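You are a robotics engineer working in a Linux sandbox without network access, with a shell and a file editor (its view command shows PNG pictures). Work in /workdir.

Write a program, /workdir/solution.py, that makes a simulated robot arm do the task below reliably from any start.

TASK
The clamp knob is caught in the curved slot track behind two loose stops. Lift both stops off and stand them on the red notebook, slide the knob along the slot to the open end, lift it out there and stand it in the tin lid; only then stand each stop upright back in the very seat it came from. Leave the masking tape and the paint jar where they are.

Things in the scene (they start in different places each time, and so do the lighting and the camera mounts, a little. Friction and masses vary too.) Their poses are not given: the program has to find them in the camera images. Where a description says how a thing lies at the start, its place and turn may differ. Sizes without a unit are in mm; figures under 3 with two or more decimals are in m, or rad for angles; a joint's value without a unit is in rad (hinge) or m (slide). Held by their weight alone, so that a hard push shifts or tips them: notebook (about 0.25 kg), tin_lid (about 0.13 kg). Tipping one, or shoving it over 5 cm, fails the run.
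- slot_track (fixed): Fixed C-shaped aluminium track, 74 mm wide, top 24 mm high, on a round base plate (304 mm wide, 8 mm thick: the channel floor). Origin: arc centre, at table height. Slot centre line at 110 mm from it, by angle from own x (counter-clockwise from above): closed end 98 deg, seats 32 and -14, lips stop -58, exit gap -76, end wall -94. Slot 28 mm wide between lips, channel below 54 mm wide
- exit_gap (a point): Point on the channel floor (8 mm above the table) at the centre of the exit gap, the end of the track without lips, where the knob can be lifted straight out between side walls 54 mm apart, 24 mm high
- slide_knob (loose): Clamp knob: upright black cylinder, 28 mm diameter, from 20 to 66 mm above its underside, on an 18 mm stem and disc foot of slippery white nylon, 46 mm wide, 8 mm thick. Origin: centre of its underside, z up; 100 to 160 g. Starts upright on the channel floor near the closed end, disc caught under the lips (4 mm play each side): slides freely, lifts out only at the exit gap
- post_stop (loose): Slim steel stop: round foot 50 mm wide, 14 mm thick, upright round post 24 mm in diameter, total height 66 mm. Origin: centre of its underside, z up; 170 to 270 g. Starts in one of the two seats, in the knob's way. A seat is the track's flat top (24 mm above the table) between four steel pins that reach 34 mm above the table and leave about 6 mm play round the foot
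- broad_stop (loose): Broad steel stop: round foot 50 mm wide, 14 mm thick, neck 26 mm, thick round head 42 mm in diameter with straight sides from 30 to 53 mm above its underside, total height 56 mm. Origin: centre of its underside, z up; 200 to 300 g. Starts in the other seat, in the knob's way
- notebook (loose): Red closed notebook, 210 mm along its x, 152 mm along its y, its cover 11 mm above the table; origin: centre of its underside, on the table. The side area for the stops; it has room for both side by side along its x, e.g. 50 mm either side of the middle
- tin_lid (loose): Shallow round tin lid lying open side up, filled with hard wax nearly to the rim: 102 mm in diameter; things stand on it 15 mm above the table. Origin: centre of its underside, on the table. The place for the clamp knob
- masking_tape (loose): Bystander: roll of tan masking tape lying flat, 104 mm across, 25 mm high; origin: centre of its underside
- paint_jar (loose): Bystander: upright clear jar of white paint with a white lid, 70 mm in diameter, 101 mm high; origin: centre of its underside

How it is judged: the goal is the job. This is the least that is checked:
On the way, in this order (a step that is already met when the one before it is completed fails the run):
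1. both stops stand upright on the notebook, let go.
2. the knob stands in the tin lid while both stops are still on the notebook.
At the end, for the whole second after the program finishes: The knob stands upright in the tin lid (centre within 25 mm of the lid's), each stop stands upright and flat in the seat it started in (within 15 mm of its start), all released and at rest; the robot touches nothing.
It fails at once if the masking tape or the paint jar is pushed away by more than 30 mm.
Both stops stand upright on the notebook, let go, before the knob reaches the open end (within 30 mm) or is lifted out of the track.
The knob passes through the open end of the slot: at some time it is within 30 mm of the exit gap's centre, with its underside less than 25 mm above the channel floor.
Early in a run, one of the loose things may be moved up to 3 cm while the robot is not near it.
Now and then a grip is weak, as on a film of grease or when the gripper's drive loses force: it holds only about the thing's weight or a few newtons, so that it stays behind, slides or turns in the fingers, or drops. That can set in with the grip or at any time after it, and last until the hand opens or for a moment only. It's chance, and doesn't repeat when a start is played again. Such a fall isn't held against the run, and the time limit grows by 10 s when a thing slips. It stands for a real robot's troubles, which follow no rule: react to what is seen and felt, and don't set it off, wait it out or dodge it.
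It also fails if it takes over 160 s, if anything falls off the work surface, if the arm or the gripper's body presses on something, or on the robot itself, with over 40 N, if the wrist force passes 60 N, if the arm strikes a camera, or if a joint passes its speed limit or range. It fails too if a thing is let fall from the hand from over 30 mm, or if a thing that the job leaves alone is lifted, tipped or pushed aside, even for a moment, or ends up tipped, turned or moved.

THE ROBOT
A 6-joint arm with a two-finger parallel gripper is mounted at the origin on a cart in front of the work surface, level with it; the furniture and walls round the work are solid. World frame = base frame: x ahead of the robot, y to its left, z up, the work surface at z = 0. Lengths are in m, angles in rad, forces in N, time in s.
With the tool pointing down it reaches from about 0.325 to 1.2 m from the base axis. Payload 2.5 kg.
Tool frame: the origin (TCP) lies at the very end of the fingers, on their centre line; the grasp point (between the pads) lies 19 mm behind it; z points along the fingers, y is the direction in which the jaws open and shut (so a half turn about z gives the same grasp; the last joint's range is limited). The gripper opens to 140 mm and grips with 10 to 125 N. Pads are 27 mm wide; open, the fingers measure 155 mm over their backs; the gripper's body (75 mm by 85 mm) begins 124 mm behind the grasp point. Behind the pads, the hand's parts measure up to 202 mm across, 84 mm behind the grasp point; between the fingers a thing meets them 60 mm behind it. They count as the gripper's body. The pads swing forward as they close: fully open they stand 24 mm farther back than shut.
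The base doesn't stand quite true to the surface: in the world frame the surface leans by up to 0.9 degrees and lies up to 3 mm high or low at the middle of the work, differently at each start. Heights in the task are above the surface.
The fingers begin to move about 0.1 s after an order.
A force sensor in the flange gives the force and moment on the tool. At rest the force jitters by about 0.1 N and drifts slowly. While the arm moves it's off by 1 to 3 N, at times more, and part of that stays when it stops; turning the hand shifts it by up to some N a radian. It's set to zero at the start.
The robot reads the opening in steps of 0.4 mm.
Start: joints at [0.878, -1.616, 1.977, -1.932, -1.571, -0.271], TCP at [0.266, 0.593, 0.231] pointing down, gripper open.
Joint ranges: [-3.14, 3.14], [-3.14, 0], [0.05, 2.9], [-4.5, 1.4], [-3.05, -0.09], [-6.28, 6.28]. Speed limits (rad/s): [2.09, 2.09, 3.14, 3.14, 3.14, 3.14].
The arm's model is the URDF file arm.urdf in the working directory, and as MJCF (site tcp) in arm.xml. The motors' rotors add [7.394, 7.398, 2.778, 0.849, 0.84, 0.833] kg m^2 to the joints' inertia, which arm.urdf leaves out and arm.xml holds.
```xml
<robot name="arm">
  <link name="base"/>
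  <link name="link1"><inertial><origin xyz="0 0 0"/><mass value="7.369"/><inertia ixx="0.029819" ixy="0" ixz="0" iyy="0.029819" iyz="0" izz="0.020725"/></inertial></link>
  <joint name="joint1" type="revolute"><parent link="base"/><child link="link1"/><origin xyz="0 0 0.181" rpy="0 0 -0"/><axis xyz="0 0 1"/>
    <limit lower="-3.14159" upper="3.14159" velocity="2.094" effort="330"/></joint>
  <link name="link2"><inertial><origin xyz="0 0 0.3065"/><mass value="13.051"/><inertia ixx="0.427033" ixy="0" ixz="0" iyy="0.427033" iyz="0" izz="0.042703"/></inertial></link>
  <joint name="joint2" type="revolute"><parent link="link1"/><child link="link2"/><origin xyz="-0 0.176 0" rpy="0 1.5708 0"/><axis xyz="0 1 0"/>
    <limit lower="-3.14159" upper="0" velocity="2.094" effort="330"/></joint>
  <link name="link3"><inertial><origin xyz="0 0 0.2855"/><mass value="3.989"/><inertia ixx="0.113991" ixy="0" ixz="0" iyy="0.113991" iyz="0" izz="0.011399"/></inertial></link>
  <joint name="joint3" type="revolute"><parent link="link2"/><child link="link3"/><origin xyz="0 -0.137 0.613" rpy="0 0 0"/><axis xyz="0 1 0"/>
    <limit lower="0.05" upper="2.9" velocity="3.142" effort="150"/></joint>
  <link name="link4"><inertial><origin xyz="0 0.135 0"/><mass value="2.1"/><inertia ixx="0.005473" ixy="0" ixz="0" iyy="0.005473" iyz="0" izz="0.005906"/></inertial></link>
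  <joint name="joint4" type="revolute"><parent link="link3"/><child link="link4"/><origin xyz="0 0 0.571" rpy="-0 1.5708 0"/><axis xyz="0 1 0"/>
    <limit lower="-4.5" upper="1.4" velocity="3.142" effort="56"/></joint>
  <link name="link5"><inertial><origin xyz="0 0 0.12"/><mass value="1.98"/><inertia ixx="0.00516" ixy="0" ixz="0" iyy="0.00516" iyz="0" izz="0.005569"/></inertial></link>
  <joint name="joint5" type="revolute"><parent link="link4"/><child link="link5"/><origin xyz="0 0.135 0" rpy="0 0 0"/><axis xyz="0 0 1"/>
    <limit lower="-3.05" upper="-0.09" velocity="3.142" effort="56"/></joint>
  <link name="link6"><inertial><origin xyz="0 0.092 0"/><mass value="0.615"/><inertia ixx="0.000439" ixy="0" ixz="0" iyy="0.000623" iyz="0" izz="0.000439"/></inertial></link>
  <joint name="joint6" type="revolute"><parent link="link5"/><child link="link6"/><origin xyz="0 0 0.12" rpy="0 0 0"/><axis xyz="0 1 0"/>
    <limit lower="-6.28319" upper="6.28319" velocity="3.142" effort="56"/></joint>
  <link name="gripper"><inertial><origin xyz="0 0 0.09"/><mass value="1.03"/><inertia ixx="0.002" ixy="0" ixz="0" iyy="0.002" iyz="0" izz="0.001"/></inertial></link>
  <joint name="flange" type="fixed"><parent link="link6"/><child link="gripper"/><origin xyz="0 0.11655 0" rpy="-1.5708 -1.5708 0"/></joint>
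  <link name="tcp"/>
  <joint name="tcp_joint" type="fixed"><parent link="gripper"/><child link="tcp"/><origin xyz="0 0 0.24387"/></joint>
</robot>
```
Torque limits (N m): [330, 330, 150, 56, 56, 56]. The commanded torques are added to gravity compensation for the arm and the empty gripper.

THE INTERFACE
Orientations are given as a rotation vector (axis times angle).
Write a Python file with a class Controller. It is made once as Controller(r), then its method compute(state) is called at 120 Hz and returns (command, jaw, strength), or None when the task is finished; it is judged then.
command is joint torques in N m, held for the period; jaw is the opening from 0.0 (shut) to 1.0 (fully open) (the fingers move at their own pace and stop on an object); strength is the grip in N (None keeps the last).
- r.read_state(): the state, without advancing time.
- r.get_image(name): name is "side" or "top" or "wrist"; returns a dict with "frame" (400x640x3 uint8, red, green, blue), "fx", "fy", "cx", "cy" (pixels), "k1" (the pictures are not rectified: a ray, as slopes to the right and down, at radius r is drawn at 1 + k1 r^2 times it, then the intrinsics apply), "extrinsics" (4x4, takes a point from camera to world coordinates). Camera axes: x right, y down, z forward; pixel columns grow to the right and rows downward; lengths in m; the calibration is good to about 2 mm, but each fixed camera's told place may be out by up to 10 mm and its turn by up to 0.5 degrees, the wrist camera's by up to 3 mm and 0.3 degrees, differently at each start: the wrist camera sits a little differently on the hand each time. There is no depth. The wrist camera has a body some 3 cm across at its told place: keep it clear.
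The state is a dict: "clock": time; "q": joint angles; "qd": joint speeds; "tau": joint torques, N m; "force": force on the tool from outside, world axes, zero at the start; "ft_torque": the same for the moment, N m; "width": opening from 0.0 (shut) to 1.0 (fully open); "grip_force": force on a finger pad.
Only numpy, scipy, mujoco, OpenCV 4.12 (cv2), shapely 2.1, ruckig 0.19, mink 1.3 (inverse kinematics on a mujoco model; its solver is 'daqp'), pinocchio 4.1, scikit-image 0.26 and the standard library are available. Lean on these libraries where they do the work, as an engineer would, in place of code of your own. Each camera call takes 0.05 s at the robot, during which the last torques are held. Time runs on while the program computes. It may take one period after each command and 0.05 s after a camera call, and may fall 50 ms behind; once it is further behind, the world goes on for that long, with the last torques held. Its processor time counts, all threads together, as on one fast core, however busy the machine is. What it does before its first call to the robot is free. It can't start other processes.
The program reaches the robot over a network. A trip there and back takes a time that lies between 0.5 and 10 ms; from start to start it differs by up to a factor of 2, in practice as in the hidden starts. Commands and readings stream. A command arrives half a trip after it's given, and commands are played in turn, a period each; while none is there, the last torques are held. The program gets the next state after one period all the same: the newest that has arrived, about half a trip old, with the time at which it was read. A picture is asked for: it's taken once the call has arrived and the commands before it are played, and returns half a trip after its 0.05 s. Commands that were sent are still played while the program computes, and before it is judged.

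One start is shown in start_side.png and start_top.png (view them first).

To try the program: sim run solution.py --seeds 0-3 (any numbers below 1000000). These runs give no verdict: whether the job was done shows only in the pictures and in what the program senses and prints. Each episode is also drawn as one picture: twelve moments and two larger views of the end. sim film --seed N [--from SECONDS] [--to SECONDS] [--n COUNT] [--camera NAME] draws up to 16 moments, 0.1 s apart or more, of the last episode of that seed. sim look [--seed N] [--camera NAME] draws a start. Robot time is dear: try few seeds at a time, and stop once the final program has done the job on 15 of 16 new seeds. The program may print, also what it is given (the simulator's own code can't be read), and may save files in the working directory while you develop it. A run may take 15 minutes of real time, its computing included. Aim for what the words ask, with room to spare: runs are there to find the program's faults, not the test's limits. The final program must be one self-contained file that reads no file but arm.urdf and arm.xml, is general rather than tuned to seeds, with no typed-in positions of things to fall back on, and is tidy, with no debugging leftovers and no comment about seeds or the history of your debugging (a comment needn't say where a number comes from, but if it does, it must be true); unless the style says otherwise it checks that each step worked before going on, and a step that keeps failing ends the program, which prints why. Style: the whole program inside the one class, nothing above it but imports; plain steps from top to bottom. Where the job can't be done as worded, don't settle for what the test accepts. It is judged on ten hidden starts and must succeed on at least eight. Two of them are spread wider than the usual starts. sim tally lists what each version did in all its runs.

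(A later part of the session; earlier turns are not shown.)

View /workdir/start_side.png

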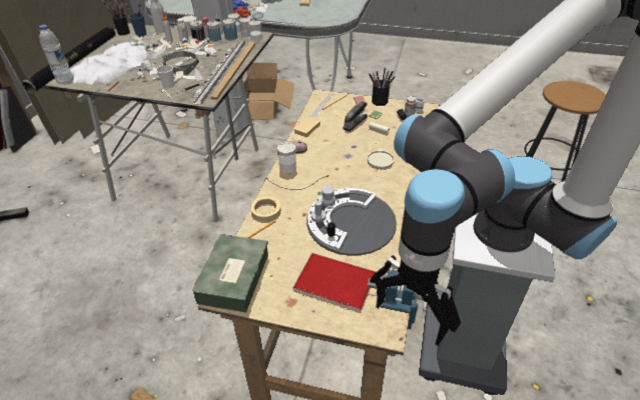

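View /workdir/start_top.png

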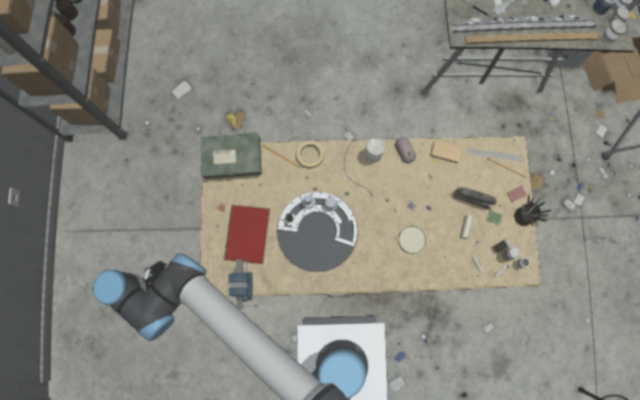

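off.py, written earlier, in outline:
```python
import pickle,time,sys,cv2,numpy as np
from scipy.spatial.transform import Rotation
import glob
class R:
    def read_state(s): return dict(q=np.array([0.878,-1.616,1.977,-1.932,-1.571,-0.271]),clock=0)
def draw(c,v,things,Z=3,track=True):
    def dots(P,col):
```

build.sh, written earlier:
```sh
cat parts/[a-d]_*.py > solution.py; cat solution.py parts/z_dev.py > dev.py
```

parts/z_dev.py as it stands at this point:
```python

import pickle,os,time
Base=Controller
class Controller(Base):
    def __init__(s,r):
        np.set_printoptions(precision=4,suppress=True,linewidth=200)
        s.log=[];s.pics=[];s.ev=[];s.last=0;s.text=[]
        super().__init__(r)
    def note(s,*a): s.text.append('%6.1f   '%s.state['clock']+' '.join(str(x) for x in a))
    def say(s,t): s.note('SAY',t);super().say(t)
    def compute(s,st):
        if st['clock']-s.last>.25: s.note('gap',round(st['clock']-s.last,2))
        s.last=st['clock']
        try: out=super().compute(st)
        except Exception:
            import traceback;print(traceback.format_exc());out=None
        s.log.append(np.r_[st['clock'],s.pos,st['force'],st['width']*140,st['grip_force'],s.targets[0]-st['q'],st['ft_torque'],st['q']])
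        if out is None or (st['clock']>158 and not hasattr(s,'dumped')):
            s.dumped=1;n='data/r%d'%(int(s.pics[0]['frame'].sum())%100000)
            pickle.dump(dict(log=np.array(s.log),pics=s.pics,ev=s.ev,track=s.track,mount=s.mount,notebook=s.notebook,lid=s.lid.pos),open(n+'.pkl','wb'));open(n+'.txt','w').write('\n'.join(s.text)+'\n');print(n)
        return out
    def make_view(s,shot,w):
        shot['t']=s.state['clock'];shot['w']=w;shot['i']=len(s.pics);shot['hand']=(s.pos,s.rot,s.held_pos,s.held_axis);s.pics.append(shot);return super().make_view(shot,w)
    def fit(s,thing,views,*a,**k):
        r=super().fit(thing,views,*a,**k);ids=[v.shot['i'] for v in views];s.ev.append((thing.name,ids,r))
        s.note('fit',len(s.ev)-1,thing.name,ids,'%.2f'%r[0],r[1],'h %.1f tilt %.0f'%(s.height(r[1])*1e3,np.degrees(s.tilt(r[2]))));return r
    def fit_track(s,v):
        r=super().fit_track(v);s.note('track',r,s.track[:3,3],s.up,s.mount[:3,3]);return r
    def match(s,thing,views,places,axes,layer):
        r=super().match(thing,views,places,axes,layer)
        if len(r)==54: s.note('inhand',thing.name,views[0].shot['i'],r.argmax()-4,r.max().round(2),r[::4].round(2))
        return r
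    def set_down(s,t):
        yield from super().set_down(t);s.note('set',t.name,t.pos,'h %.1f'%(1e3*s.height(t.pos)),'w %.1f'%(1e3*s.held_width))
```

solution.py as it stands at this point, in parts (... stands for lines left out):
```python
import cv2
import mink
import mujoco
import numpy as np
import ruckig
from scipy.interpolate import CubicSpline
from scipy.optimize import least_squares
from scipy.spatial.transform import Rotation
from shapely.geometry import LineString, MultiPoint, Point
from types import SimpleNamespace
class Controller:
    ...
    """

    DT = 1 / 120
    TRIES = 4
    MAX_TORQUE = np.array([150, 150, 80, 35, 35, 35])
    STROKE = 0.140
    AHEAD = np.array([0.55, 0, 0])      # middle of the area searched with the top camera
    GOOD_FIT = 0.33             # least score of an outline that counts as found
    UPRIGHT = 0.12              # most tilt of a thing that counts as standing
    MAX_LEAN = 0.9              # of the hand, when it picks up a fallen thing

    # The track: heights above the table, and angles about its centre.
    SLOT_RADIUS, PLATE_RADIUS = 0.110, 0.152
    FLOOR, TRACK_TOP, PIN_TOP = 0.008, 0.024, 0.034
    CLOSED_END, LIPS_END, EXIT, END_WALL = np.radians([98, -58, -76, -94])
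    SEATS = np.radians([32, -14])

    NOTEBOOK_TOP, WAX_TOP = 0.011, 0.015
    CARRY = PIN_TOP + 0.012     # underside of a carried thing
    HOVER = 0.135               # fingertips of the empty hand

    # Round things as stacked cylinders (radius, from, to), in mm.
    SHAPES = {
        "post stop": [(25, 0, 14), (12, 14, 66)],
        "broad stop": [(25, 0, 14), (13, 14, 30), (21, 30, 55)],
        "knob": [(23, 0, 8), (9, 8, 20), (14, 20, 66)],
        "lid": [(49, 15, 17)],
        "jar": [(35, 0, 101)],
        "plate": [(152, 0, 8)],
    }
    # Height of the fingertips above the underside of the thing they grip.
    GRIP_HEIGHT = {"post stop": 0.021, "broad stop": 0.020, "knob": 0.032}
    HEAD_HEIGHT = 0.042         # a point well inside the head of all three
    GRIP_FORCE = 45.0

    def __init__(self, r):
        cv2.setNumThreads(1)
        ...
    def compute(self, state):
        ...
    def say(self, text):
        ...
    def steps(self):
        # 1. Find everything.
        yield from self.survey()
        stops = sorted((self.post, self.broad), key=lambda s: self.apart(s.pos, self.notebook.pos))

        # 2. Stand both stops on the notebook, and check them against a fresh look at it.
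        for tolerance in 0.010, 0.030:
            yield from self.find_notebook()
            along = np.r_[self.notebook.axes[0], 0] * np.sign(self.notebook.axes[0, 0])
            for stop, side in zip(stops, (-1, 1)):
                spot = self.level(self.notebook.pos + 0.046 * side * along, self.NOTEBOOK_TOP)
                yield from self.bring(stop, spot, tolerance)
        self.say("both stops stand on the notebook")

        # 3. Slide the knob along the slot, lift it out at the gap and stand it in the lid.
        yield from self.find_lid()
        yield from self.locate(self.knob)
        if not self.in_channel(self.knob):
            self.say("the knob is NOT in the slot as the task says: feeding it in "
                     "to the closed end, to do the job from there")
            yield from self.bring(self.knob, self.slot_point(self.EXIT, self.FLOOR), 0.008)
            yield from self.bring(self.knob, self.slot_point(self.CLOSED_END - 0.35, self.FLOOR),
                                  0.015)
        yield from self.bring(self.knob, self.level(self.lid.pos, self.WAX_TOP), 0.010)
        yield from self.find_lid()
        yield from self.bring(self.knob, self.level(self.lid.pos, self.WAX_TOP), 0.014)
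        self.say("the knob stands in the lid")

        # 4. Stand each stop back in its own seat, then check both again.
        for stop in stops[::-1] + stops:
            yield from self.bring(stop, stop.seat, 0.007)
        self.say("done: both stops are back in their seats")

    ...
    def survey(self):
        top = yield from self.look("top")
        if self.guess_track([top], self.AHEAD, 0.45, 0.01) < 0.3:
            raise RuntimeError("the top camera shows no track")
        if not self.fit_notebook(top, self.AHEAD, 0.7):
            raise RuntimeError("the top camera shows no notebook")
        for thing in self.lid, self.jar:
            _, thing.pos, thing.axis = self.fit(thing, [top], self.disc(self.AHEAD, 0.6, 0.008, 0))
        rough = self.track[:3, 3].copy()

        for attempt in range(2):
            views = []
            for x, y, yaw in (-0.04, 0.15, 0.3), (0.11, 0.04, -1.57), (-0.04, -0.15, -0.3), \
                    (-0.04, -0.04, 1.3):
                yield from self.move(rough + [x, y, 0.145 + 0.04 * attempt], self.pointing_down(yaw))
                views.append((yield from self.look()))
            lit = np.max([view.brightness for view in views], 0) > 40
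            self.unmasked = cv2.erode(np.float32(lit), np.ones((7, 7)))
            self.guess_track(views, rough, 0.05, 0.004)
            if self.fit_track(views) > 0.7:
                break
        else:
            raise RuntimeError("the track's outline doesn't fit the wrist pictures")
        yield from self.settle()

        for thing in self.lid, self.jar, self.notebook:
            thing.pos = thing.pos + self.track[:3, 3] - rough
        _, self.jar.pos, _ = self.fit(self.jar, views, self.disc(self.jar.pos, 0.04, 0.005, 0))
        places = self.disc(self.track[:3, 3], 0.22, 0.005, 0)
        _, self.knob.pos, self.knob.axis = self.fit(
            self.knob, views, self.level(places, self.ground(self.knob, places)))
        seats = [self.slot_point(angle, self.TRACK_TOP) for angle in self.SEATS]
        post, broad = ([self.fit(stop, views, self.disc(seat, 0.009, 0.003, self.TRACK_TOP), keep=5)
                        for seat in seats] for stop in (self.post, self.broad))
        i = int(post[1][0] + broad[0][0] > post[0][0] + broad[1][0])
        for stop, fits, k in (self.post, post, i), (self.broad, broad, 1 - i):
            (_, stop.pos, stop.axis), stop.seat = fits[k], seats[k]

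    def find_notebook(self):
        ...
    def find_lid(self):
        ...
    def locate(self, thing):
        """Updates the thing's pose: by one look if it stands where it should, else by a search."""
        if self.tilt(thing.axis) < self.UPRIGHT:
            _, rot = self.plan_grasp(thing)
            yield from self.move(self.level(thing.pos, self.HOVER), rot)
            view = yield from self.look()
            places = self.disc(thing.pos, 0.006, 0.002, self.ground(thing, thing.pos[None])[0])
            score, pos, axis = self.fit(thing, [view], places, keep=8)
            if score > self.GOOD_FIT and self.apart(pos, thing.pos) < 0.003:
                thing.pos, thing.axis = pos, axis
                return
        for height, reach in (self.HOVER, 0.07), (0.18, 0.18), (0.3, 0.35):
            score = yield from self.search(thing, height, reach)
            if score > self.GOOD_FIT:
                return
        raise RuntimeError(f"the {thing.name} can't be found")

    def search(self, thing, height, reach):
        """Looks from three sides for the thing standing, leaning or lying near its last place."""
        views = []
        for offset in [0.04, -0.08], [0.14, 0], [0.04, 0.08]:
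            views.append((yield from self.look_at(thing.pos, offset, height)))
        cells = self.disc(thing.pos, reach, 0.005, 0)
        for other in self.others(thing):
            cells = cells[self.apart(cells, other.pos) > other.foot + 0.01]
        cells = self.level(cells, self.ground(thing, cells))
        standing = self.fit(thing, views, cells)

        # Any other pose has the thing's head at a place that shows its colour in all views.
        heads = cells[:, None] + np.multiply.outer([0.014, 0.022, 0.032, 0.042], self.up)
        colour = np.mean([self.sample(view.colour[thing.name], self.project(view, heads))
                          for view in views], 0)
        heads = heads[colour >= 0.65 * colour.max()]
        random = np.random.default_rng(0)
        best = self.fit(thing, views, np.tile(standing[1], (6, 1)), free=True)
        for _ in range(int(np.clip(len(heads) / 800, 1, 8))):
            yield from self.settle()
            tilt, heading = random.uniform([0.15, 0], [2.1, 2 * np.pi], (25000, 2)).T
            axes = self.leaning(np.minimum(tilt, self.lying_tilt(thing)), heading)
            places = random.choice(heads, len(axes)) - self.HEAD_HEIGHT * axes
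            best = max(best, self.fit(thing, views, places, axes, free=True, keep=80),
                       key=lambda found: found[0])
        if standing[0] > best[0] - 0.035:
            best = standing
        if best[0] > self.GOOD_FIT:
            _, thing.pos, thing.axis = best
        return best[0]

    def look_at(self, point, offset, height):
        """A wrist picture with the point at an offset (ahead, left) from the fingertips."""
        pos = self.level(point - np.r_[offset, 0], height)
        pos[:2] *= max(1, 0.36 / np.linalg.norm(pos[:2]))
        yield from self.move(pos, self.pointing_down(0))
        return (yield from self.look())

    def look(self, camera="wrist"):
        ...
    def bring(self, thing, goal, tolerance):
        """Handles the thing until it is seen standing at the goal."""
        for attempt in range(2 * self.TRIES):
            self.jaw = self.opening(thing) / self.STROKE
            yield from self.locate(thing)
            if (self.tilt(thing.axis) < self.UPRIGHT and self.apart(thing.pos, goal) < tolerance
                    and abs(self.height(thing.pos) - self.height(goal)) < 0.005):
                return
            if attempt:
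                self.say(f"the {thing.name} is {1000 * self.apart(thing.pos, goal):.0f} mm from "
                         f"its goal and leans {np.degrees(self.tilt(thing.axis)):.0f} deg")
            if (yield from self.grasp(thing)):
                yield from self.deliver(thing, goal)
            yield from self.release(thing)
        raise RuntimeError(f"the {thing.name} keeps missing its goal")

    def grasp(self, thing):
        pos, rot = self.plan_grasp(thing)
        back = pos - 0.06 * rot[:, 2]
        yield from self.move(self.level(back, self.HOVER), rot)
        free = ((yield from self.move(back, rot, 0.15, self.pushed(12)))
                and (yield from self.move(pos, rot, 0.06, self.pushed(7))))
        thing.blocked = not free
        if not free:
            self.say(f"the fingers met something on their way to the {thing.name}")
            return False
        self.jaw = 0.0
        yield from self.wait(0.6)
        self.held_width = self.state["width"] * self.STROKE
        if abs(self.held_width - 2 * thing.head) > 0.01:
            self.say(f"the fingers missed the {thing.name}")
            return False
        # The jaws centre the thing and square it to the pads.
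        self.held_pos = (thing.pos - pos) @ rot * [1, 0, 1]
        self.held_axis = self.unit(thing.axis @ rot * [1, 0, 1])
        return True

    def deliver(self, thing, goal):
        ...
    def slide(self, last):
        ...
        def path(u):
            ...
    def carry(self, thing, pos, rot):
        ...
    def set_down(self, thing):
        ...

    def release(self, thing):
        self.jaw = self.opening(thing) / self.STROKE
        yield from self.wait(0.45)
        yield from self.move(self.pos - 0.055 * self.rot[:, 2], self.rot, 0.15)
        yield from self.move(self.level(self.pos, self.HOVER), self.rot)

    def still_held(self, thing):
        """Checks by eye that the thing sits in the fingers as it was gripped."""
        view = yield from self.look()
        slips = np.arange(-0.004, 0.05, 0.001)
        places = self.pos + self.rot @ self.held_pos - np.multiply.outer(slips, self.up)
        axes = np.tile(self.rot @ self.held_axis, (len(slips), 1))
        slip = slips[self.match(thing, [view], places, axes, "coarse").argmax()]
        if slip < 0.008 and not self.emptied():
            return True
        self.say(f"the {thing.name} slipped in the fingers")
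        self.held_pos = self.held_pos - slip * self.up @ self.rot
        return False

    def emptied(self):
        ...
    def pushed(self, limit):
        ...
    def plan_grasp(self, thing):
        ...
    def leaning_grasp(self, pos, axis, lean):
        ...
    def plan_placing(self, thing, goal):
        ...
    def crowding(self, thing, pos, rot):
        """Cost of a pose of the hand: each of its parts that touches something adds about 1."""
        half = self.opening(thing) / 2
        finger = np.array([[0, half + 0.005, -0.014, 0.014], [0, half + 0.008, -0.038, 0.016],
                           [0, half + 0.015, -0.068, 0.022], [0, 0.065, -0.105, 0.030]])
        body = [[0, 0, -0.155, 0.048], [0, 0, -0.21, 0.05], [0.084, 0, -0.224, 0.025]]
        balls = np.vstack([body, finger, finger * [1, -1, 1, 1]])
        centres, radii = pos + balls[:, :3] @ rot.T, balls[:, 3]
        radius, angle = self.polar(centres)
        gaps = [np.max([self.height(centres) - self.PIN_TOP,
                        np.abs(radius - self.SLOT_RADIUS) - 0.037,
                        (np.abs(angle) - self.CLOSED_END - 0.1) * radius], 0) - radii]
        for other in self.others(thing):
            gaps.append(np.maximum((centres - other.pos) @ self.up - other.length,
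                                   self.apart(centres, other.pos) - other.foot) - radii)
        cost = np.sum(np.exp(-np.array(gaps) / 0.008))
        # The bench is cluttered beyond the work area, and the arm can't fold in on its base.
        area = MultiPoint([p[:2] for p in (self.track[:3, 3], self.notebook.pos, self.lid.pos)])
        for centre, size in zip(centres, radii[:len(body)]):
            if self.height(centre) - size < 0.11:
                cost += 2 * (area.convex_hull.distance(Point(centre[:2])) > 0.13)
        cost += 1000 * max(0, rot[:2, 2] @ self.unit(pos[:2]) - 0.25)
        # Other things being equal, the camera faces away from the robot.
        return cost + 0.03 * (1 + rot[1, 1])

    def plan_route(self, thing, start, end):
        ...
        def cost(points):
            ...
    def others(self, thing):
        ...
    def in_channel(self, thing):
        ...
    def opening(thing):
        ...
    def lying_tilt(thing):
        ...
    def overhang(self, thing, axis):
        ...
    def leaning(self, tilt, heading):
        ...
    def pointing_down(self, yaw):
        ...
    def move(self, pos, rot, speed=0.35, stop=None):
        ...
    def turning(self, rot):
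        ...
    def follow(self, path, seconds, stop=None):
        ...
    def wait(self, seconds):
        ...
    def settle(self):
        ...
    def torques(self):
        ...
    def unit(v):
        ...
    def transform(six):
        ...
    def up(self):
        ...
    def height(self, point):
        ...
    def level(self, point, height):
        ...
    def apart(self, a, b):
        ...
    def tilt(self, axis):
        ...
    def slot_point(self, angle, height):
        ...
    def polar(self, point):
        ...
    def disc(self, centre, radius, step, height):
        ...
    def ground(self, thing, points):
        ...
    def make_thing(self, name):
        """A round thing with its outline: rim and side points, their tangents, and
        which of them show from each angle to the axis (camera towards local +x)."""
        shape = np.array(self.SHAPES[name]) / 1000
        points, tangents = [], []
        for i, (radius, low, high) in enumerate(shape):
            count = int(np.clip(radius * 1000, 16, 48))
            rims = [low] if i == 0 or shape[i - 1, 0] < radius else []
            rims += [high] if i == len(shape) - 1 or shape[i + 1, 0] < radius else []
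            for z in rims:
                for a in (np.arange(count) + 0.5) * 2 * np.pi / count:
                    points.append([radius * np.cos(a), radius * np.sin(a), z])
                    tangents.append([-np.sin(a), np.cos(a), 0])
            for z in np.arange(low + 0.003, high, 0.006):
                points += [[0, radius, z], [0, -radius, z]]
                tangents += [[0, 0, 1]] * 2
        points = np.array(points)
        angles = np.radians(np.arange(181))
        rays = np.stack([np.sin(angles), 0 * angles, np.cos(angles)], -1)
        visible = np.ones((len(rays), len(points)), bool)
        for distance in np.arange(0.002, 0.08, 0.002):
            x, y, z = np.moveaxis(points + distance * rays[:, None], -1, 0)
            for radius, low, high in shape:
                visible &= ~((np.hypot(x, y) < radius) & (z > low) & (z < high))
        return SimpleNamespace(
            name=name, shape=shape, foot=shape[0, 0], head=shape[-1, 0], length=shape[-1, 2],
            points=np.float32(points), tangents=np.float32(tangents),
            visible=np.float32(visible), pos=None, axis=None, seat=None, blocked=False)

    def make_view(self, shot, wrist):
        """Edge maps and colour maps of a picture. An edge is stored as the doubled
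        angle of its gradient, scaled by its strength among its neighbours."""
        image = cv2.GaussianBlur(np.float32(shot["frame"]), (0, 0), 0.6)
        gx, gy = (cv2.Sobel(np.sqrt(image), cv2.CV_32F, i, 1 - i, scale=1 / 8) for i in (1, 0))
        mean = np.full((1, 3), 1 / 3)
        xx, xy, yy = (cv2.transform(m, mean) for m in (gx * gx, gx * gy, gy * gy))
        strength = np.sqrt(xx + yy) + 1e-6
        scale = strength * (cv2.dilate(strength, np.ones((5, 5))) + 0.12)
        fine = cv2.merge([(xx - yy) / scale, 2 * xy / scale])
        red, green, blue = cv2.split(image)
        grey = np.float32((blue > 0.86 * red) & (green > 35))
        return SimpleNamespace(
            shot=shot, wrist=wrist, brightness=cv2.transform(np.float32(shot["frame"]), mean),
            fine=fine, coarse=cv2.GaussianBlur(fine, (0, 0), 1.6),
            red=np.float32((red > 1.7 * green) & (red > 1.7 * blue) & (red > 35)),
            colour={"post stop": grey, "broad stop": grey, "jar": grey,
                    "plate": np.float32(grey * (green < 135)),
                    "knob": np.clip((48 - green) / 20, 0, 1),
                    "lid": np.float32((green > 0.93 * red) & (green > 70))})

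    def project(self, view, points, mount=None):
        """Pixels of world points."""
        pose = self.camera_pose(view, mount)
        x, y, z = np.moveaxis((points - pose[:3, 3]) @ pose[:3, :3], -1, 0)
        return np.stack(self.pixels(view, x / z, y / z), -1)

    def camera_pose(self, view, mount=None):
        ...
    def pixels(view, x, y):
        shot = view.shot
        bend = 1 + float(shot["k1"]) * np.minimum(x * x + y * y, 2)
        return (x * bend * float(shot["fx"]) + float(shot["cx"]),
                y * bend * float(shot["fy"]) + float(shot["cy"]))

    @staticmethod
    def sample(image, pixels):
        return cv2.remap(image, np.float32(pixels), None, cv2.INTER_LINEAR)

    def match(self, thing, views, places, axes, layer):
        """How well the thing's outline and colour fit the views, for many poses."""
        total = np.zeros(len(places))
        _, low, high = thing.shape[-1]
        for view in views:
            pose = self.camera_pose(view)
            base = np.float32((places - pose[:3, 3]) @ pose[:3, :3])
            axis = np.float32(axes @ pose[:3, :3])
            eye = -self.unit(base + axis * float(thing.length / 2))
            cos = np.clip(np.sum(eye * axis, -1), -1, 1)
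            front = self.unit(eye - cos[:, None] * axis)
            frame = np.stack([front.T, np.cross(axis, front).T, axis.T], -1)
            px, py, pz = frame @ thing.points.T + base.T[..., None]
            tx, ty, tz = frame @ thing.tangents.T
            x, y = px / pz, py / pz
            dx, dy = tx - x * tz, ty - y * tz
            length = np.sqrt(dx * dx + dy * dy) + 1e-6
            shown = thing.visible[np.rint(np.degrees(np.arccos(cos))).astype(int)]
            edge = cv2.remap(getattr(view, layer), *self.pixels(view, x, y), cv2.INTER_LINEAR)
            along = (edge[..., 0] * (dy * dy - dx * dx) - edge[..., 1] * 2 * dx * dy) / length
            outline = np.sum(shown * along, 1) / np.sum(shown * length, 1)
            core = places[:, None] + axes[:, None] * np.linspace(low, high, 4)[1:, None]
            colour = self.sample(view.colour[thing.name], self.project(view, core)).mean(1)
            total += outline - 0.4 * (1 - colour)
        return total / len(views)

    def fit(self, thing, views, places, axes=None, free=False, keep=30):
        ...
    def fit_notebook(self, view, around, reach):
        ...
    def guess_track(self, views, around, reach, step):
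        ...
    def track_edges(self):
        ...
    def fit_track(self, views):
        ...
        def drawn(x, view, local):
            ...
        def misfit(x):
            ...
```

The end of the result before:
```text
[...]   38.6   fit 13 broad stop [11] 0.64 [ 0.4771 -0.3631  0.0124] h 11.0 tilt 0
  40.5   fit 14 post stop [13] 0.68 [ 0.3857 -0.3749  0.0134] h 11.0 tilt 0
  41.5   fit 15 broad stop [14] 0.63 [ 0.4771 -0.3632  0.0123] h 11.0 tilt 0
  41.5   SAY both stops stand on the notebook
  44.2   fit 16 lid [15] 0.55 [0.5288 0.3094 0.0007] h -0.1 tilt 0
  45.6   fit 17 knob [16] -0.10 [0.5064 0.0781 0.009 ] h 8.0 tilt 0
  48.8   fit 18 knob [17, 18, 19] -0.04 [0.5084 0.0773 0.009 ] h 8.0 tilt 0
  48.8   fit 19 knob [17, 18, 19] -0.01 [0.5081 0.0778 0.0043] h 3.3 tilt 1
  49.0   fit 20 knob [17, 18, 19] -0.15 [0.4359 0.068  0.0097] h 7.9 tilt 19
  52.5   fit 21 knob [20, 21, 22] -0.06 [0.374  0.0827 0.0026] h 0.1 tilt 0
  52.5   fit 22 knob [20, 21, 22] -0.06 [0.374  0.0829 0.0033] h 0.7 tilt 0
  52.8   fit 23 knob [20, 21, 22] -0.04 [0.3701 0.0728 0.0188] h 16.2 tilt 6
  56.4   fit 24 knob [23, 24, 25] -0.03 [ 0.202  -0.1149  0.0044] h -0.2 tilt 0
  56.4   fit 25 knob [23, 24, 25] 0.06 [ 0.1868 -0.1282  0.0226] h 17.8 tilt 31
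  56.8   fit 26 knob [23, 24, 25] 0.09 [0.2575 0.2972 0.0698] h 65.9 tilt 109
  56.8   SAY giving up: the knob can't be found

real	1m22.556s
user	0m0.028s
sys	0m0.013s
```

```bash
cd /workdir; cat > show.py <<'E'
from off import *
def load(n):
    c=Controller(R());d=pickle.load(open(f'data/{n}.pkl','rb'));c.track,c.mount,c.notebook,c.lid.pos=d['track'],d['mount'],d['notebook'],d['lid'];return c,d
if __name__=='__main__':
    c,d=load(sys.argv[1]);out=[]
    for k in map(int,sys.argv[2:]):
        name,ids,(s,pos,ax)=d['ev'][k];t=c.make_thing(name);t.pos,t.axis=pos,ax
        for i in ids:
            v=c.make_view(d['pics'][i],d['pics'][i]['w']);u=c.project(v,(pos+ax*.03)[None])[0]*3
            out.append(cv2.getRectSubPix(draw(c,v,[t],track=False),(480,480),tuple(map(float,u))))
    while len(out)%3: out.append(out[0]*0)
    cv2.imwrite('m.png',np.vstack([np.hstack(out[i:i+3]) for i in range(0,len(out),3)]))
E
python show.py r26597 5 17 12; python -c "
from show import *
c,d=load('r26597');v=c.make_view(d['pics'][16],True);u=c.project(v,np.array([[.507,.078,.07]]))[0].astype(int);print(v.shot['frame'][u[1]-36:u[1]+24:4,u[0]-24:u[0]+24:4,1])
L=d['log'];m=(L[:,0]>13)&(L[:,0]<23);print(L[m][::18,:9].round(3))"
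```

View /workdir/m.png

```text
[[197 191 101  97 141 188 204 208 176 184 197 201]
 [193 193 108 179 221 223 223 224 222 166 201 199]
 [196 201 164 222 223 223 223 223 223 159 198 201]
 [200 196 177 221 197 100  74  79 178 187 196 198]
 [195 194 182 146  65  47  47  48  48 122 170 200]
 [192 188 130  89  45  47  47  47  47  46 134 194]
 [192 172 111  66  46  49  49  51  49  48 144 182]
 [189 163 110  56  47  49  52  52  52  48  73 121]
 [194 163 111  47  49  50  51  51  50  50  59 102]
 [190 192 115  46  48  47  49  50  50  50  48  64]
 [193 187 192  79  48  46  48  47  48  48  52  63]
 [114 115 112 101  43  46  47  47  48  46  60  63]
 [105 109 108 109 103  52  46  44  46  57  62  78]
 [ 97 103  60 103 109 110 108  85  61  62  80  91]
 [ 99  94  95 109 110 109 109 109  77  82  94 110]]
[[13.008  0.654  0.008  0.101 -5.921  1.17   1.245 53.94   0.   ]
 [13.158  0.654  0.008  0.094 -6.409  2.38   0.793 53.94   0.   ]
 [13.308  0.654  0.008  0.085 -4.895  2.741  0.261 53.94   0.   ]
 [13.458  0.654  0.008  0.076 -5.579  1.877  0.731 53.94   0.   ]
 [13.608  0.654  0.008  0.067 -5.618  1.715  0.154 53.94   0.   ]
 [13.758  0.654  0.008  0.058 -5.151  2.184  0.546 53.94   0.   ]
 [13.908  0.654  0.008  0.049 -5.537  1.986 -0.091 53.94   0.   ]
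 [14.058  0.654  0.008  0.045 -5.419  2.329  0.004 53.94   0.   ]
 [14.208  0.654  0.008  0.044 -5.582  2.375  0.723 53.94   0.   ]
 [14.358  0.654  0.008  0.044 -6.213  2.504  0.501 42.036  0.   ]
 [14.508  0.654  0.008  0.044 -5.773  2.782  2.439 22.32  44.358]
 [14.658  0.654  0.008  0.044 -6.479  2.873  3.317 22.32  44.469]
 [14.808  0.654  0.008  0.044 -6.173  2.318  4.057 22.32  44.483]
 [14.958  0.654  0.008  0.045 -6.181  2.162 -2.954 22.32  43.895]
 [15.108  0.654  0.008  0.051 -5.903  1.228 -2.072 22.32  43.898]
 [15.258  0.654  0.008  0.059 -5.494  2.913 -3.088 22.32  43.928]
 [15.408  0.654  0.008  0.065 -5.405  2.323 -1.831 22.32  43.941]
 [15.558  0.654  0.008  0.066 -5.659  1.878 -2.352 22.32  43.944]
 [15.708  0.654  0.008  0.066 -5.98   2.149 -2.67  22.32  43.939]
 [15.908  0.654  0.008  0.066 -6.321  2.764 -2.818 22.32  43.937]
 [16.058  0.653  0.006  0.066 -5.544  2.051 -3.008 22.32  43.932]
 [16.208  0.645 -0.004  0.066 -5.806  2.94  -2.627 22.32  43.927]
 [16.358  0.635 -0.02   0.067 -5.999  2.724 -2.175 22.32  43.924]
 [16.508  0.623 -0.036  0.067 -6.598  1.301 -3.066 22.32  43.925]
 [16.658  0.612 -0.052  0.067 -5.907  1.389 -2.072 22.32  43.923]
 [16.808  0.601 -0.068  0.067 -5.885  2.422 -2.474 22.32  43.925]
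 [16.958  0.59  -0.084  0.067 -4.765  1.396 -0.748 22.32  43.925]
 [17.108  0.579 -0.1    0.067 -5.173  1.95  -2.218 22.32  43.925]
 [17.258  0.567 -0.115  0.067 -5.644  0.333 -2.725 22.32  43.926]
 [17.408  0.556 -0.131  0.067 -5.577  0.631 -2.815 22.32  43.925]
 [17.558  0.545 -0.147  0.068 -4.777  2.388 -2.956 22.32  43.924]
 [17.708  0.534 -0.163  0.068 -4.163  2.809 -2.786 22.32  43.924]
 [17.858  0.523 -0.179  0.068 -3.259  1.334 -1.066 22.32  43.925]
 [18.008  0.512 -0.195  0.068 -5.108  1.339 -2.578 22.32  43.925]
 [18.158  0.5   -0.211  0.068 -4.766  1.21  -1.872 22.32  43.925]
 [18.308  0.489 -0.227  0.068 -4.604  1.052 -2.955 22.32  43.925]
 [18.458  0.478 -0.243  0.068 -4.773  0.341 -2.205 22.32  43.924]
 [18.608  0.467 -0.259  0.068 -4.329  1.601 -1.614 22.32  43.925]
 [18.758  0.456 -0.275  0.069 -4.311  0.881 -1.278 22.32  43.924]
 [18.908  0.444 -0.291  0.069 -3.877 -0.248 -2.386 22.32  43.925]
 [19.058  0.433 -0.307  0.069 -4.883  0.084 -2.823 22.32  43.925]
 [19.208  0.422 -0.323  0.069 -4.539 -0.496 -2.312 22.32  43.925]
 [19.358  0.411 -0.339  0.069 -3.638  0.248 -2.77  22.32  43.924]
 [19.508  0.4   -0.355  0.069 -3.622  0.913 -2.301 22.32  43.925]
 [19.658  0.39  -0.369  0.069 -5.682 -0.869 -1.705 22.32  43.925]
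 [19.808  0.386 -0.374  0.069 -3.935 -1.232 -2.573 22.32  43.924]
 [19.958  0.386 -0.375  0.069 -3.935 -0.054 -2.337 22.32  43.924]
 [20.108  0.386 -0.375  0.069 -3.715 -0.429 -2.31  22.32  43.924]
 [20.258  0.386 -0.375  0.069 -3.944 -0.443 -2.146 22.32  43.924]
 [20.408  0.386 -0.375  0.067 -3.862  0.4   -2.467 22.32  43.924]
 [20.558  0.386 -0.375  0.063 -3.986 -0.411 -1.838 22.32  43.925]
 [20.708  0.386 -0.375  0.059 -3.925 -0.042 -1.816 22.32  43.924]
 [20.858  0.386 -0.375  0.054 -4.033 -0.647 -2.535 22.32  43.924]
 [21.008  0.386 -0.375  0.05  -3.71   0.547 -1.669 22.32  43.925]
 [21.158  0.386 -0.375  0.045 -3.367  0.009 -2.241 22.32  43.925]
 [21.308  0.386 -0.375  0.041 -3.861 -0.141 -1.899 22.32  43.924]
 [21.458  0.386 -0.375  0.038 -4.194  0.299 -1.671 22.32  43.925]
 [21.608  0.386 -0.375  0.037 -3.751 -0.021 -1.402 22.32  43.924]
 [21.758  0.386 -0.375  0.037 -3.803  0.241 -1.482 22.32  43.925]
 [21.908  0.386 -0.375  0.037 -4.205 -0.427 -1.793 22.32  43.925]
 [22.058  0.386 -0.375  0.036 -3.837 -0.1   -2.289 22.32  43.924]
 [22.208  0.386 -0.375  0.035 -3.871  0.278  0.44  22.32  44.151]
 [22.358  0.386 -0.375  0.035 -3.773 -0.125  0.727 28.272  0.   ]
 [22.508  0.386 -0.375  0.035 -3.944 -0.29   0.656 53.94   0.   ]
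 [22.658  0.386 -0.375  0.035 -3.82   0.062  0.775 53.94   0.   ]
 [22.808  0.386 -0.375  0.036 -3.705  0.183 -0.473 53.94   0.   ]
 [22.958  0.386 -0.375  0.049 -3.612  0.34  -0.208 53.94   0.   ]]
```

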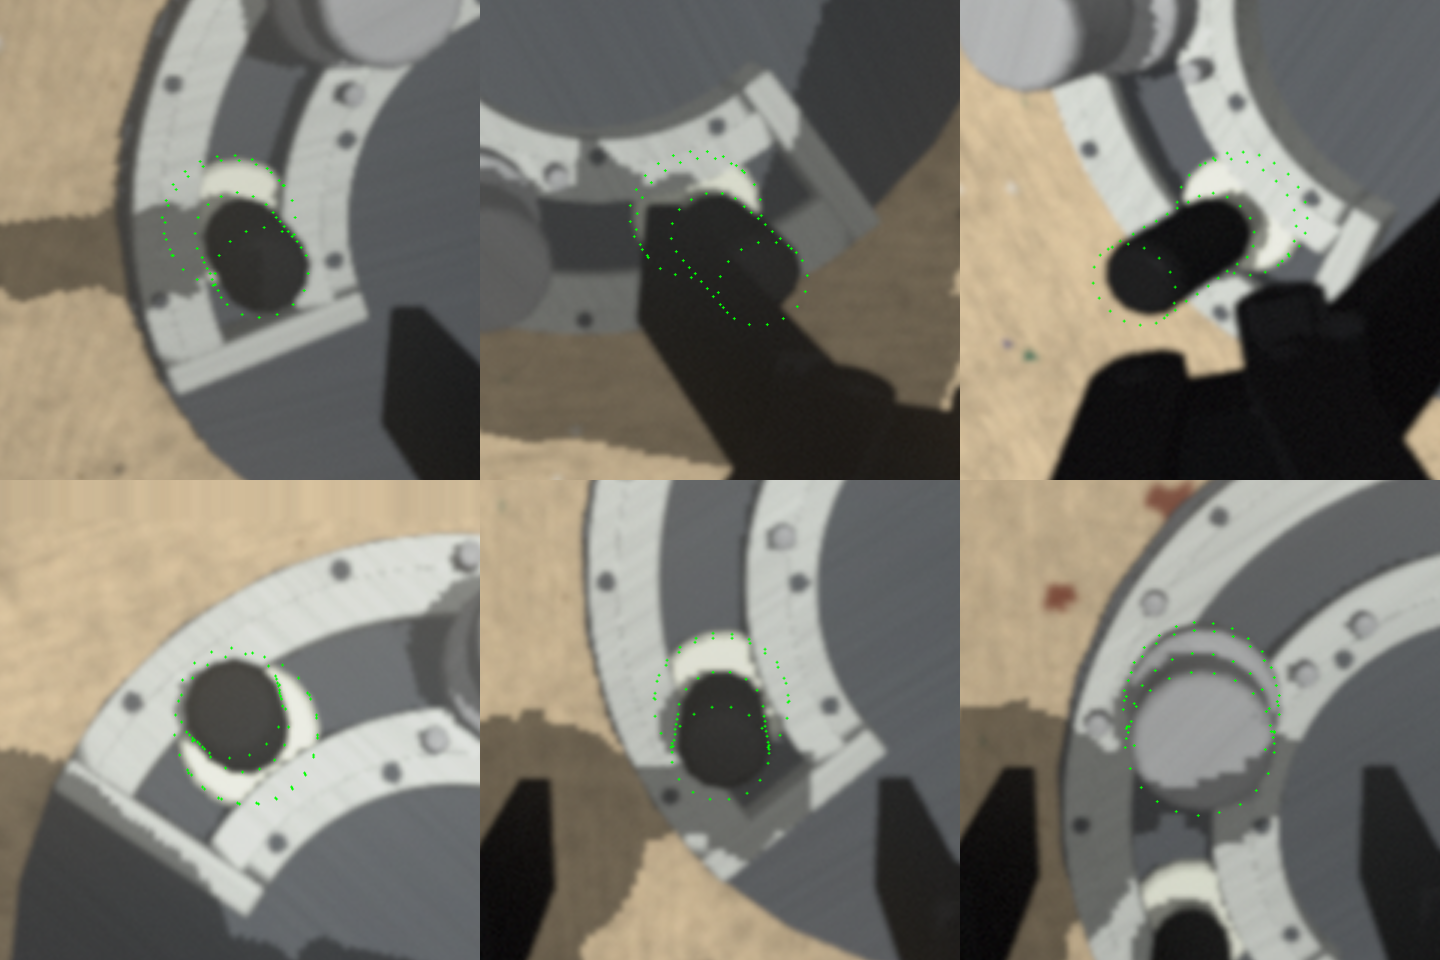

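```bash
cd /workdir; cat > ed.py <<'E'
import glob
def rep(a,b):
    fs=[f for f in glob.glob('parts/*.py') if a in open(f).read()]
    assert len(fs)==1,(a,fs)
    s=open(fs[0]).read();assert s.count(a)==1,a;open(fs[0],'w').write(s.replace(a,b))
def between(a,z,b):
    fs=[f for f in glob.glob('parts/[a-d]*.py') if a in open(f).read()]
    assert len(fs)==1,(a,fs)
    s=open(fs[0]).read();i=s.index(a);j=s.index(z,i);open(fs[0],'w').write(s[:i]+b+s[j:])
E
python - <<'E'
from ed import *
rep('''"knob": np.clip((48 - green) / 20, 0, 1),''','''"knob": np.clip((black - green) / 12, 0, 1),''')
rep('''        return SimpleNamespace(
            shot=shot''','''        # Glare can turn black to grey, so black is judged against the surroundings.
        black = np.clip(0.85 * cv2.morphologyEx(green, cv2.MORPH_CLOSE, np.ones((51, 51))), 40, 90)
        return SimpleNamespace(
            shot=shot''')
rep('(14, 20, 66)','(14, 20, 63)');rep('(21, 30, 55)','(21, 30, 54)')
rep("(radius, from, to), in mm.","(radius, from, to) in mm, less their rounded tops.")
rep('''0) > 40
            self.unmasked = cv2.erode(np.float32(lit), np.ones((7, 7)))
''','''0) > 70
            self.unmasked = cv2.erode(np.float32(lit), np.ones((7, 7)))
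            self.mask_fingers(views)
''')
rep('''    def project(self''','''    def mask_fingers(self, views):
        """Makes the open fingers count neither for nor against a fit."""
        for view in views:
            view.fine *= self.unmasked[..., None]
            view.coarse *= self.unmasked[..., None]
            view.colour = {name: 0.5 + (colour - 0.5) * self.unmasked
                           for name, colour in view.colour.items()}

    def project(self''')
rep('''def sample(image, pixels):
        return cv2.remap(image, np.float32(pixels), None, cv2.INTER_LINEAR)''','''def sample(image, pixels, outside=0):
        return cv2.remap(image, np.float32(pixels), None, cv2.INTER_LINEAR, borderValue=outside)''')
rep("self.project(view, core)).mean(1)","self.project(view, core), 0.5).mean(1)")
rep("self.project(view, heads))","self.project(view, heads), 0.5)")
rep("colour >= 0.65 * colour.max()","colour >= 0.8 * colour.max()")
between("        for height, reach in (self.HOVER, 0.07)","        raise RuntimeError(f\"the {thing.name} can't",'''        for height, reach in (0, 0), (0.18, 0.18), (0.3, 0.36):
            around = thing.pos
            if reach:
                _, around, _ = yield from self.search(thing, around, height, reach)
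            score, pos, axis = yield from self.search(thing, around, self.HOVER, 0.08)
            if score > self.GOOD_FIT:
                thing.pos, thing.axis = pos, axis
                return
''')
between("    def search(","        for other in self.others(thing):\n            cells",'''    def search(self, thing, around, height, reach):
        """Looks from three sides for the thing standing, leaning or lying near a point."""
        self.jaw = 1.0
        views = []
        for offset in [0.05, -0.08], [0.14, 0], [0.05, 0.08]:
            views.append((yield from self.look_at(around, offset, height)))
        self.mask_fingers(views)
        cells = self.disc(around, reach, 0.005, 0)
''')
between("        if standing[0] > best[0] - 0.035:","    def look_at",'''        return standing if standing[0] > best[0] - 0.035 else best

''')
rep('''            self.jaw = self.opening(thing) / self.STROKE
            yield from self.locate''','''            yield from self.locate''')
rep('''            _, rot = self.plan_grasp(thing)
''','''            _, rot = self.plan_grasp(thing)
            self.jaw = 0.6
''')
rep('''        back = pos - 0.06 * rot[:, 2]
''','''        back = pos - 0.06 * rot[:, 2]
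        self.jaw = self.opening(thing) / self.STROKE
''')
rep("len(r)==54","len(r) in (54,55)")
E
cat > off3.py <<'E'
from show import *
c,d=load('r26597');V=[c.make_view(p,p['w']) for p in d['pics']]
c.unmasked=cv2.erode(np.float32(np.max([v.brightness for v in V[1:5]],0)>70),np.ones((7,7)));c.mask_fingers(V[1:5])
for ids in ([1,2,3,4],[16],[17],[18],[19],[17,18,19]):
    g=c.disc(np.array([.507,.078,0]),.08,.005,0);g=c.level(g,c.ground(c.knob,g));r=c.fit(c.knob,[V[i] for i in ids],g);print(ids,r[:2],c.fit(c.knob,[V[i] for i in ids],g[c.apart(g,r[1])>.03])[0])
out=[]
for i,t in ((7,c.post),(10,c.broad)):
    p,R_,hp,ha=d['pics'][i]['hand'];t.pos=p+R_@hp;t.axis=R_@ha;s=np.arange(-.004,.05,.002)
    print(c.match(t,[V[i]],t.pos-np.outer(s,c.up),np.tile(t.axis,(len(s),1)),'coarse').round(2));out.append(draw(c,V[i],[t],track=False)[400:1000,650:1250])
cv2.imwrite('m.png',np.hstack(out))
E
python off3.py
```

View /workdir/m.png

```text
[1, 2, 3, 4] (np.float64(0.276937123388052), array([0.508 , 0.0759, 0.0089])) -0.0935011594556272
[16] (np.float64(0.3197830319404602), array([0.5066, 0.0778, 0.0089])) 0.18226675689220428
[17] (np.float64(0.3896845877170563), array([0.5073, 0.0756, 0.0089])) 0.18885137140750885
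[18] (np.float64(0.4136826992034912), array([0.5095, 0.0777, 0.0089])) 0.06139203533530235
[19] (np.float64(0.3969890773296356), array([0.5084, 0.0771, 0.0091])) 0.21044921875
[17, 18, 19] (np.float64(0.38646790385246277), array([0.5083, 0.0773, 0.0089])) -0.1316055233279864
[0.28 0.31 0.33 0.34 0.31 0.28 0.25 0.22 0.2  0.18 0.17 0.16 0.16 0.16 0.15 0.14 0.13 0.12 0.11 0.11 0.1  0.1  0.1  0.11 0.11 0.11 0.1  0.09]
[0.27 0.29 0.32 0.34 0.33 0.3  0.26 0.24 0.22 0.21 0.2  0.2  0.2  0.2  0.2  0.2  0.21 0.2  0.2  0.18 0.17 0.16 0.16 0.16 0.16 0.17 0.17 0.17]
```

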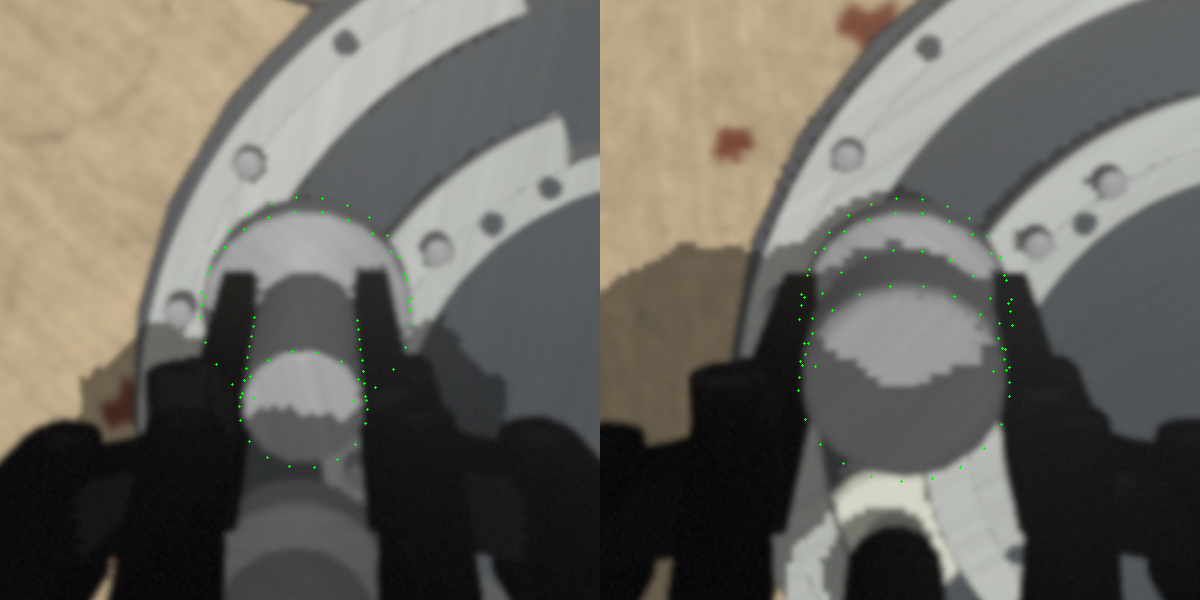

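```bash
cd /workdir; python - <<'E'
from ed import *
rep('(14, 20, 63)','(13.5, 20, 63)')
rep('''    GOOD_FIT = 0.33             # least score of an outline that counts as found
''','')
rep('''    # Height of the fingertips above''','''    # Least score of an outline that counts as found. The lips hide much of the knob's foot.
    GOOD_FIT = {"post stop": 0.33, "broad stop": 0.33, "knob": 0.25, "lid": 0.33}
    # Height of the fingertips above''')
rep('''score > self.GOOD_FIT:
                self.lid''','''score > self.GOOD_FIT["lid"]:
                self.lid''')
rep('''score > self.GOOD_FIT:
                thing''','''score > self.GOOD_FIT[thing.name]:
                thing''')
rep('''self.GOOD_FIT and self.apart(pos, thing.pos) < 0.003:
                thing.pos, thing.axis = pos, axis''','''self.GOOD_FIT[thing.name] and np.linalg.norm(pos - thing.pos) < 0.004:
                thing.pos, thing.axis = (thing.pos + pos) / 2, axis''')
rep('''        self.held_axis = self.unit(thing.axis @ rot * [1, 0, 1])
''','''        self.held_axis = self.unit(thing.axis @ rot * [1, 0, 1])
        self.held_pos[0] += yield from self.shift_in_hand(thing, rot[:, 0], -0.004, 0.004)
''')
rep("yield from self.wait(0.6)","yield from self.wait(0.5)")
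between("    def still_held","        if slip < 0.008",'''    def shift_in_hand(self, thing, direction, least, most):
        """How far along a direction the held thing is seen from where it should be."""
        view = yield from self.look()
        shifts = np.arange(least, most, 0.0005)
        places = self.pos + self.rot @ self.held_pos + np.multiply.outer(shifts, direction)
        axes = np.tile(self.rot @ self.held_axis, (len(shifts), 1))
        scores = sum(self.match(thing, [view], places, axes, layer) for layer in ("coarse", "fine"))
        return shifts[scores.argmax()]

    def still_held(self, thing):
        slip = yield from self.shift_in_hand(thing, -self.up, -0.004, 0.05)
''')
s=open('parts/z_dev.py').read();i=s.index('    def match');j=s.index('    def set_down')
open('parts/z_dev.py','w').write(s[:i]+'''    def shift_in_hand(s,t,d,a,b):
        r=yield from super().shift_in_hand(t,d,a,b);s.note('inhand',t.name,len(s.pics)-1,'x' if b<.01 else 'slip','%.1f'%(r*1e3));return r
'''+s[j:])
E
sh build.sh; time sim run dev.py --seeds 1-4; cat data/r26597.txt | tail -32
```

```text
seed 1: stopped at 160.01 s: out of time (160.01 s, 1.03 s of it while the program computed)
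  peaks (forces smoothed over 0.04 s; joint_speed as a share of its limit): {'wrist_N': 7.95, 'joint_speed': 0.65}
  printed:
      42.0 s  both stops stand on the notebook
     101.9 s  the knob is 23 mm from its goal and leans 98 deg
     120.8 s  the knob is 317 mm from its goal and leans 96 deg
     140.4 s  the knob is 314 mm from its goal and leans 0 deg
    data/r26597
seed 2: ran (94.22 s, 0.31 s of it while the program computed)
  peaks (forces smoothed over 0.04 s; joint_speed as a share of its limit): {'wrist_N': 8.63, 'joint_speed': 0.66}
  printed:
      39.5 s  both stops stand on the notebook
      92.9 s  giving up: the tin lid can't be found
    data/r87062
seed 3: ran (103.12 s, 0.33 s of it while the program computed)
  peaks (forces smoothed over 0.04 s; joint_speed as a share of its limit): {'wrist_N': 7.99, 'joint_speed': 0.65}
  printed:
      39.4 s  both stops stand on the notebook
      73.7 s  the knob stands in the lid
     101.8 s  done: both stops are back in their seats
    data/r76205
seed 4: ran (124.76 s, 1.6 s of it while the program computed)
  peaks (forces smoothed over 0.04 s; joint_speed as a share of its limit): {'wrist_N': 7.25, 'joint_speed': 0.68}
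  printed:
      40.8 s  both stops stand on the notebook
     123.2 s  giving up: the knob can't be found
    data/r80544
seed 1 drawn, picture: /workdir/pics/film_9_1.png
seed 2 drawn, picture: /workdir/pics/film_9_2.png
seed 3 drawn, picture: /workdir/pics/film_9_3.png
seed 4 drawn, picture: /workdir/pics/film_9_4.png
4 run
  79.4   fit 26 lid [30] 0.33 [ 0.7457 -0.1424 -0.0019] h -0.0 tilt 0
  81.4   fit 27 knob [31] 0.59 [0.5253 0.3099 0.0008] h -0.0 tilt 0
  84.6   fit 28 knob [32, 33, 34] 0.34 [0.5279 0.3142 0.0007] h -0.1 tilt 0
  84.6   fit 29 knob [32, 33, 34] 0.49 [0.5284 0.312  0.013 ] h 12.2 tilt 3
  84.9   fit 30 knob [32, 33, 34] 0.49 [0.5295 0.312  0.0141] h 13.3 tilt 2
  88.6   inhand knob 35 x -1.0
  89.9   inhand knob 36 slip 2.5
  95.5   set knob [ 0.7461 -0.1424  0.0297] h 31.6 w 25.7
  97.7   fit 31 knob [37] -0.28 [ 0.7421 -0.1443  0.0132] h 15.0 tilt 0
 101.6   fit 32 knob [38, 39, 40] 0.10 [ 0.755  -0.2077 -0.002 ] h -0.0 tilt 0
 101.6   fit 33 knob [38, 39, 40] 0.18 [ 0.7584 -0.2148 -0.0051] h -3.1 tilt 14
 101.9   fit 34 knob [38, 39, 40] 0.51 [ 0.7492 -0.165   0.0196] h 21.5 tilt 98
 101.9   SAY the knob is 23 mm from its goal and leans 98 deg
 106.8   inhand knob 41 x 0.5
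 108.3   inhand knob 42 slip 0.5
 114.4   set knob [0.4637 0.0027 0.0328] h 31.4 w 24.9
 120.6   fit 35 knob [43, 44, 45] 0.10 [ 0.4507 -0.0402  0.0097] h 8.0 tilt 0
 120.6   fit 36 knob [43, 44, 45] 0.15 [ 0.451  -0.043   0.0047] h 3.1 tilt 10
 120.8   fit 37 knob [43, 44, 45] 0.52 [0.464  0.0022 0.0303] h 28.8 tilt 96
 120.8   SAY the knob is 317 mm from its goal and leans 96 deg
 126.8   inhand knob 46 x -0.5
 128.2   inhand knob 47 slip 0.5
 135.3   set knob [ 0.4539 -0.0269  0.0119] h 10.3 w 24.9
 140.4   fit 38 knob [48] 0.62 [ 0.4533 -0.0292  0.0096] h 8.0 tilt 0
 140.4   SAY the knob is 314 mm from its goal and leans 0 deg
 143.4   inhand knob 49 x -1.5
 144.8   inhand knob 50 slip 3.5
 150.8   set knob [ 0.7458 -0.1424  0.0082] h 10.0 w 25.7
 152.9   fit 39 knob [51] 0.44 [ 0.7467 -0.1414  0.0131] h 15.0 tilt 0
 156.9   fit 40 knob [52, 53, 54] -0.21 [ 0.6803 -0.1092 -0.0011] h -0.0 tilt 0
 156.9   fit 41 knob [52, 53, 54] -0.18 [ 0.6832 -0.106   0.0013] h 2.4 tilt 3
 157.1   fit 42 knob [52, 53, 54] -0.09 [ 0.7091 -0.08    0.0294] h 30.8 tilt 109

real	3m52.350s
user	0m0.027s
sys	0m0.003s
```

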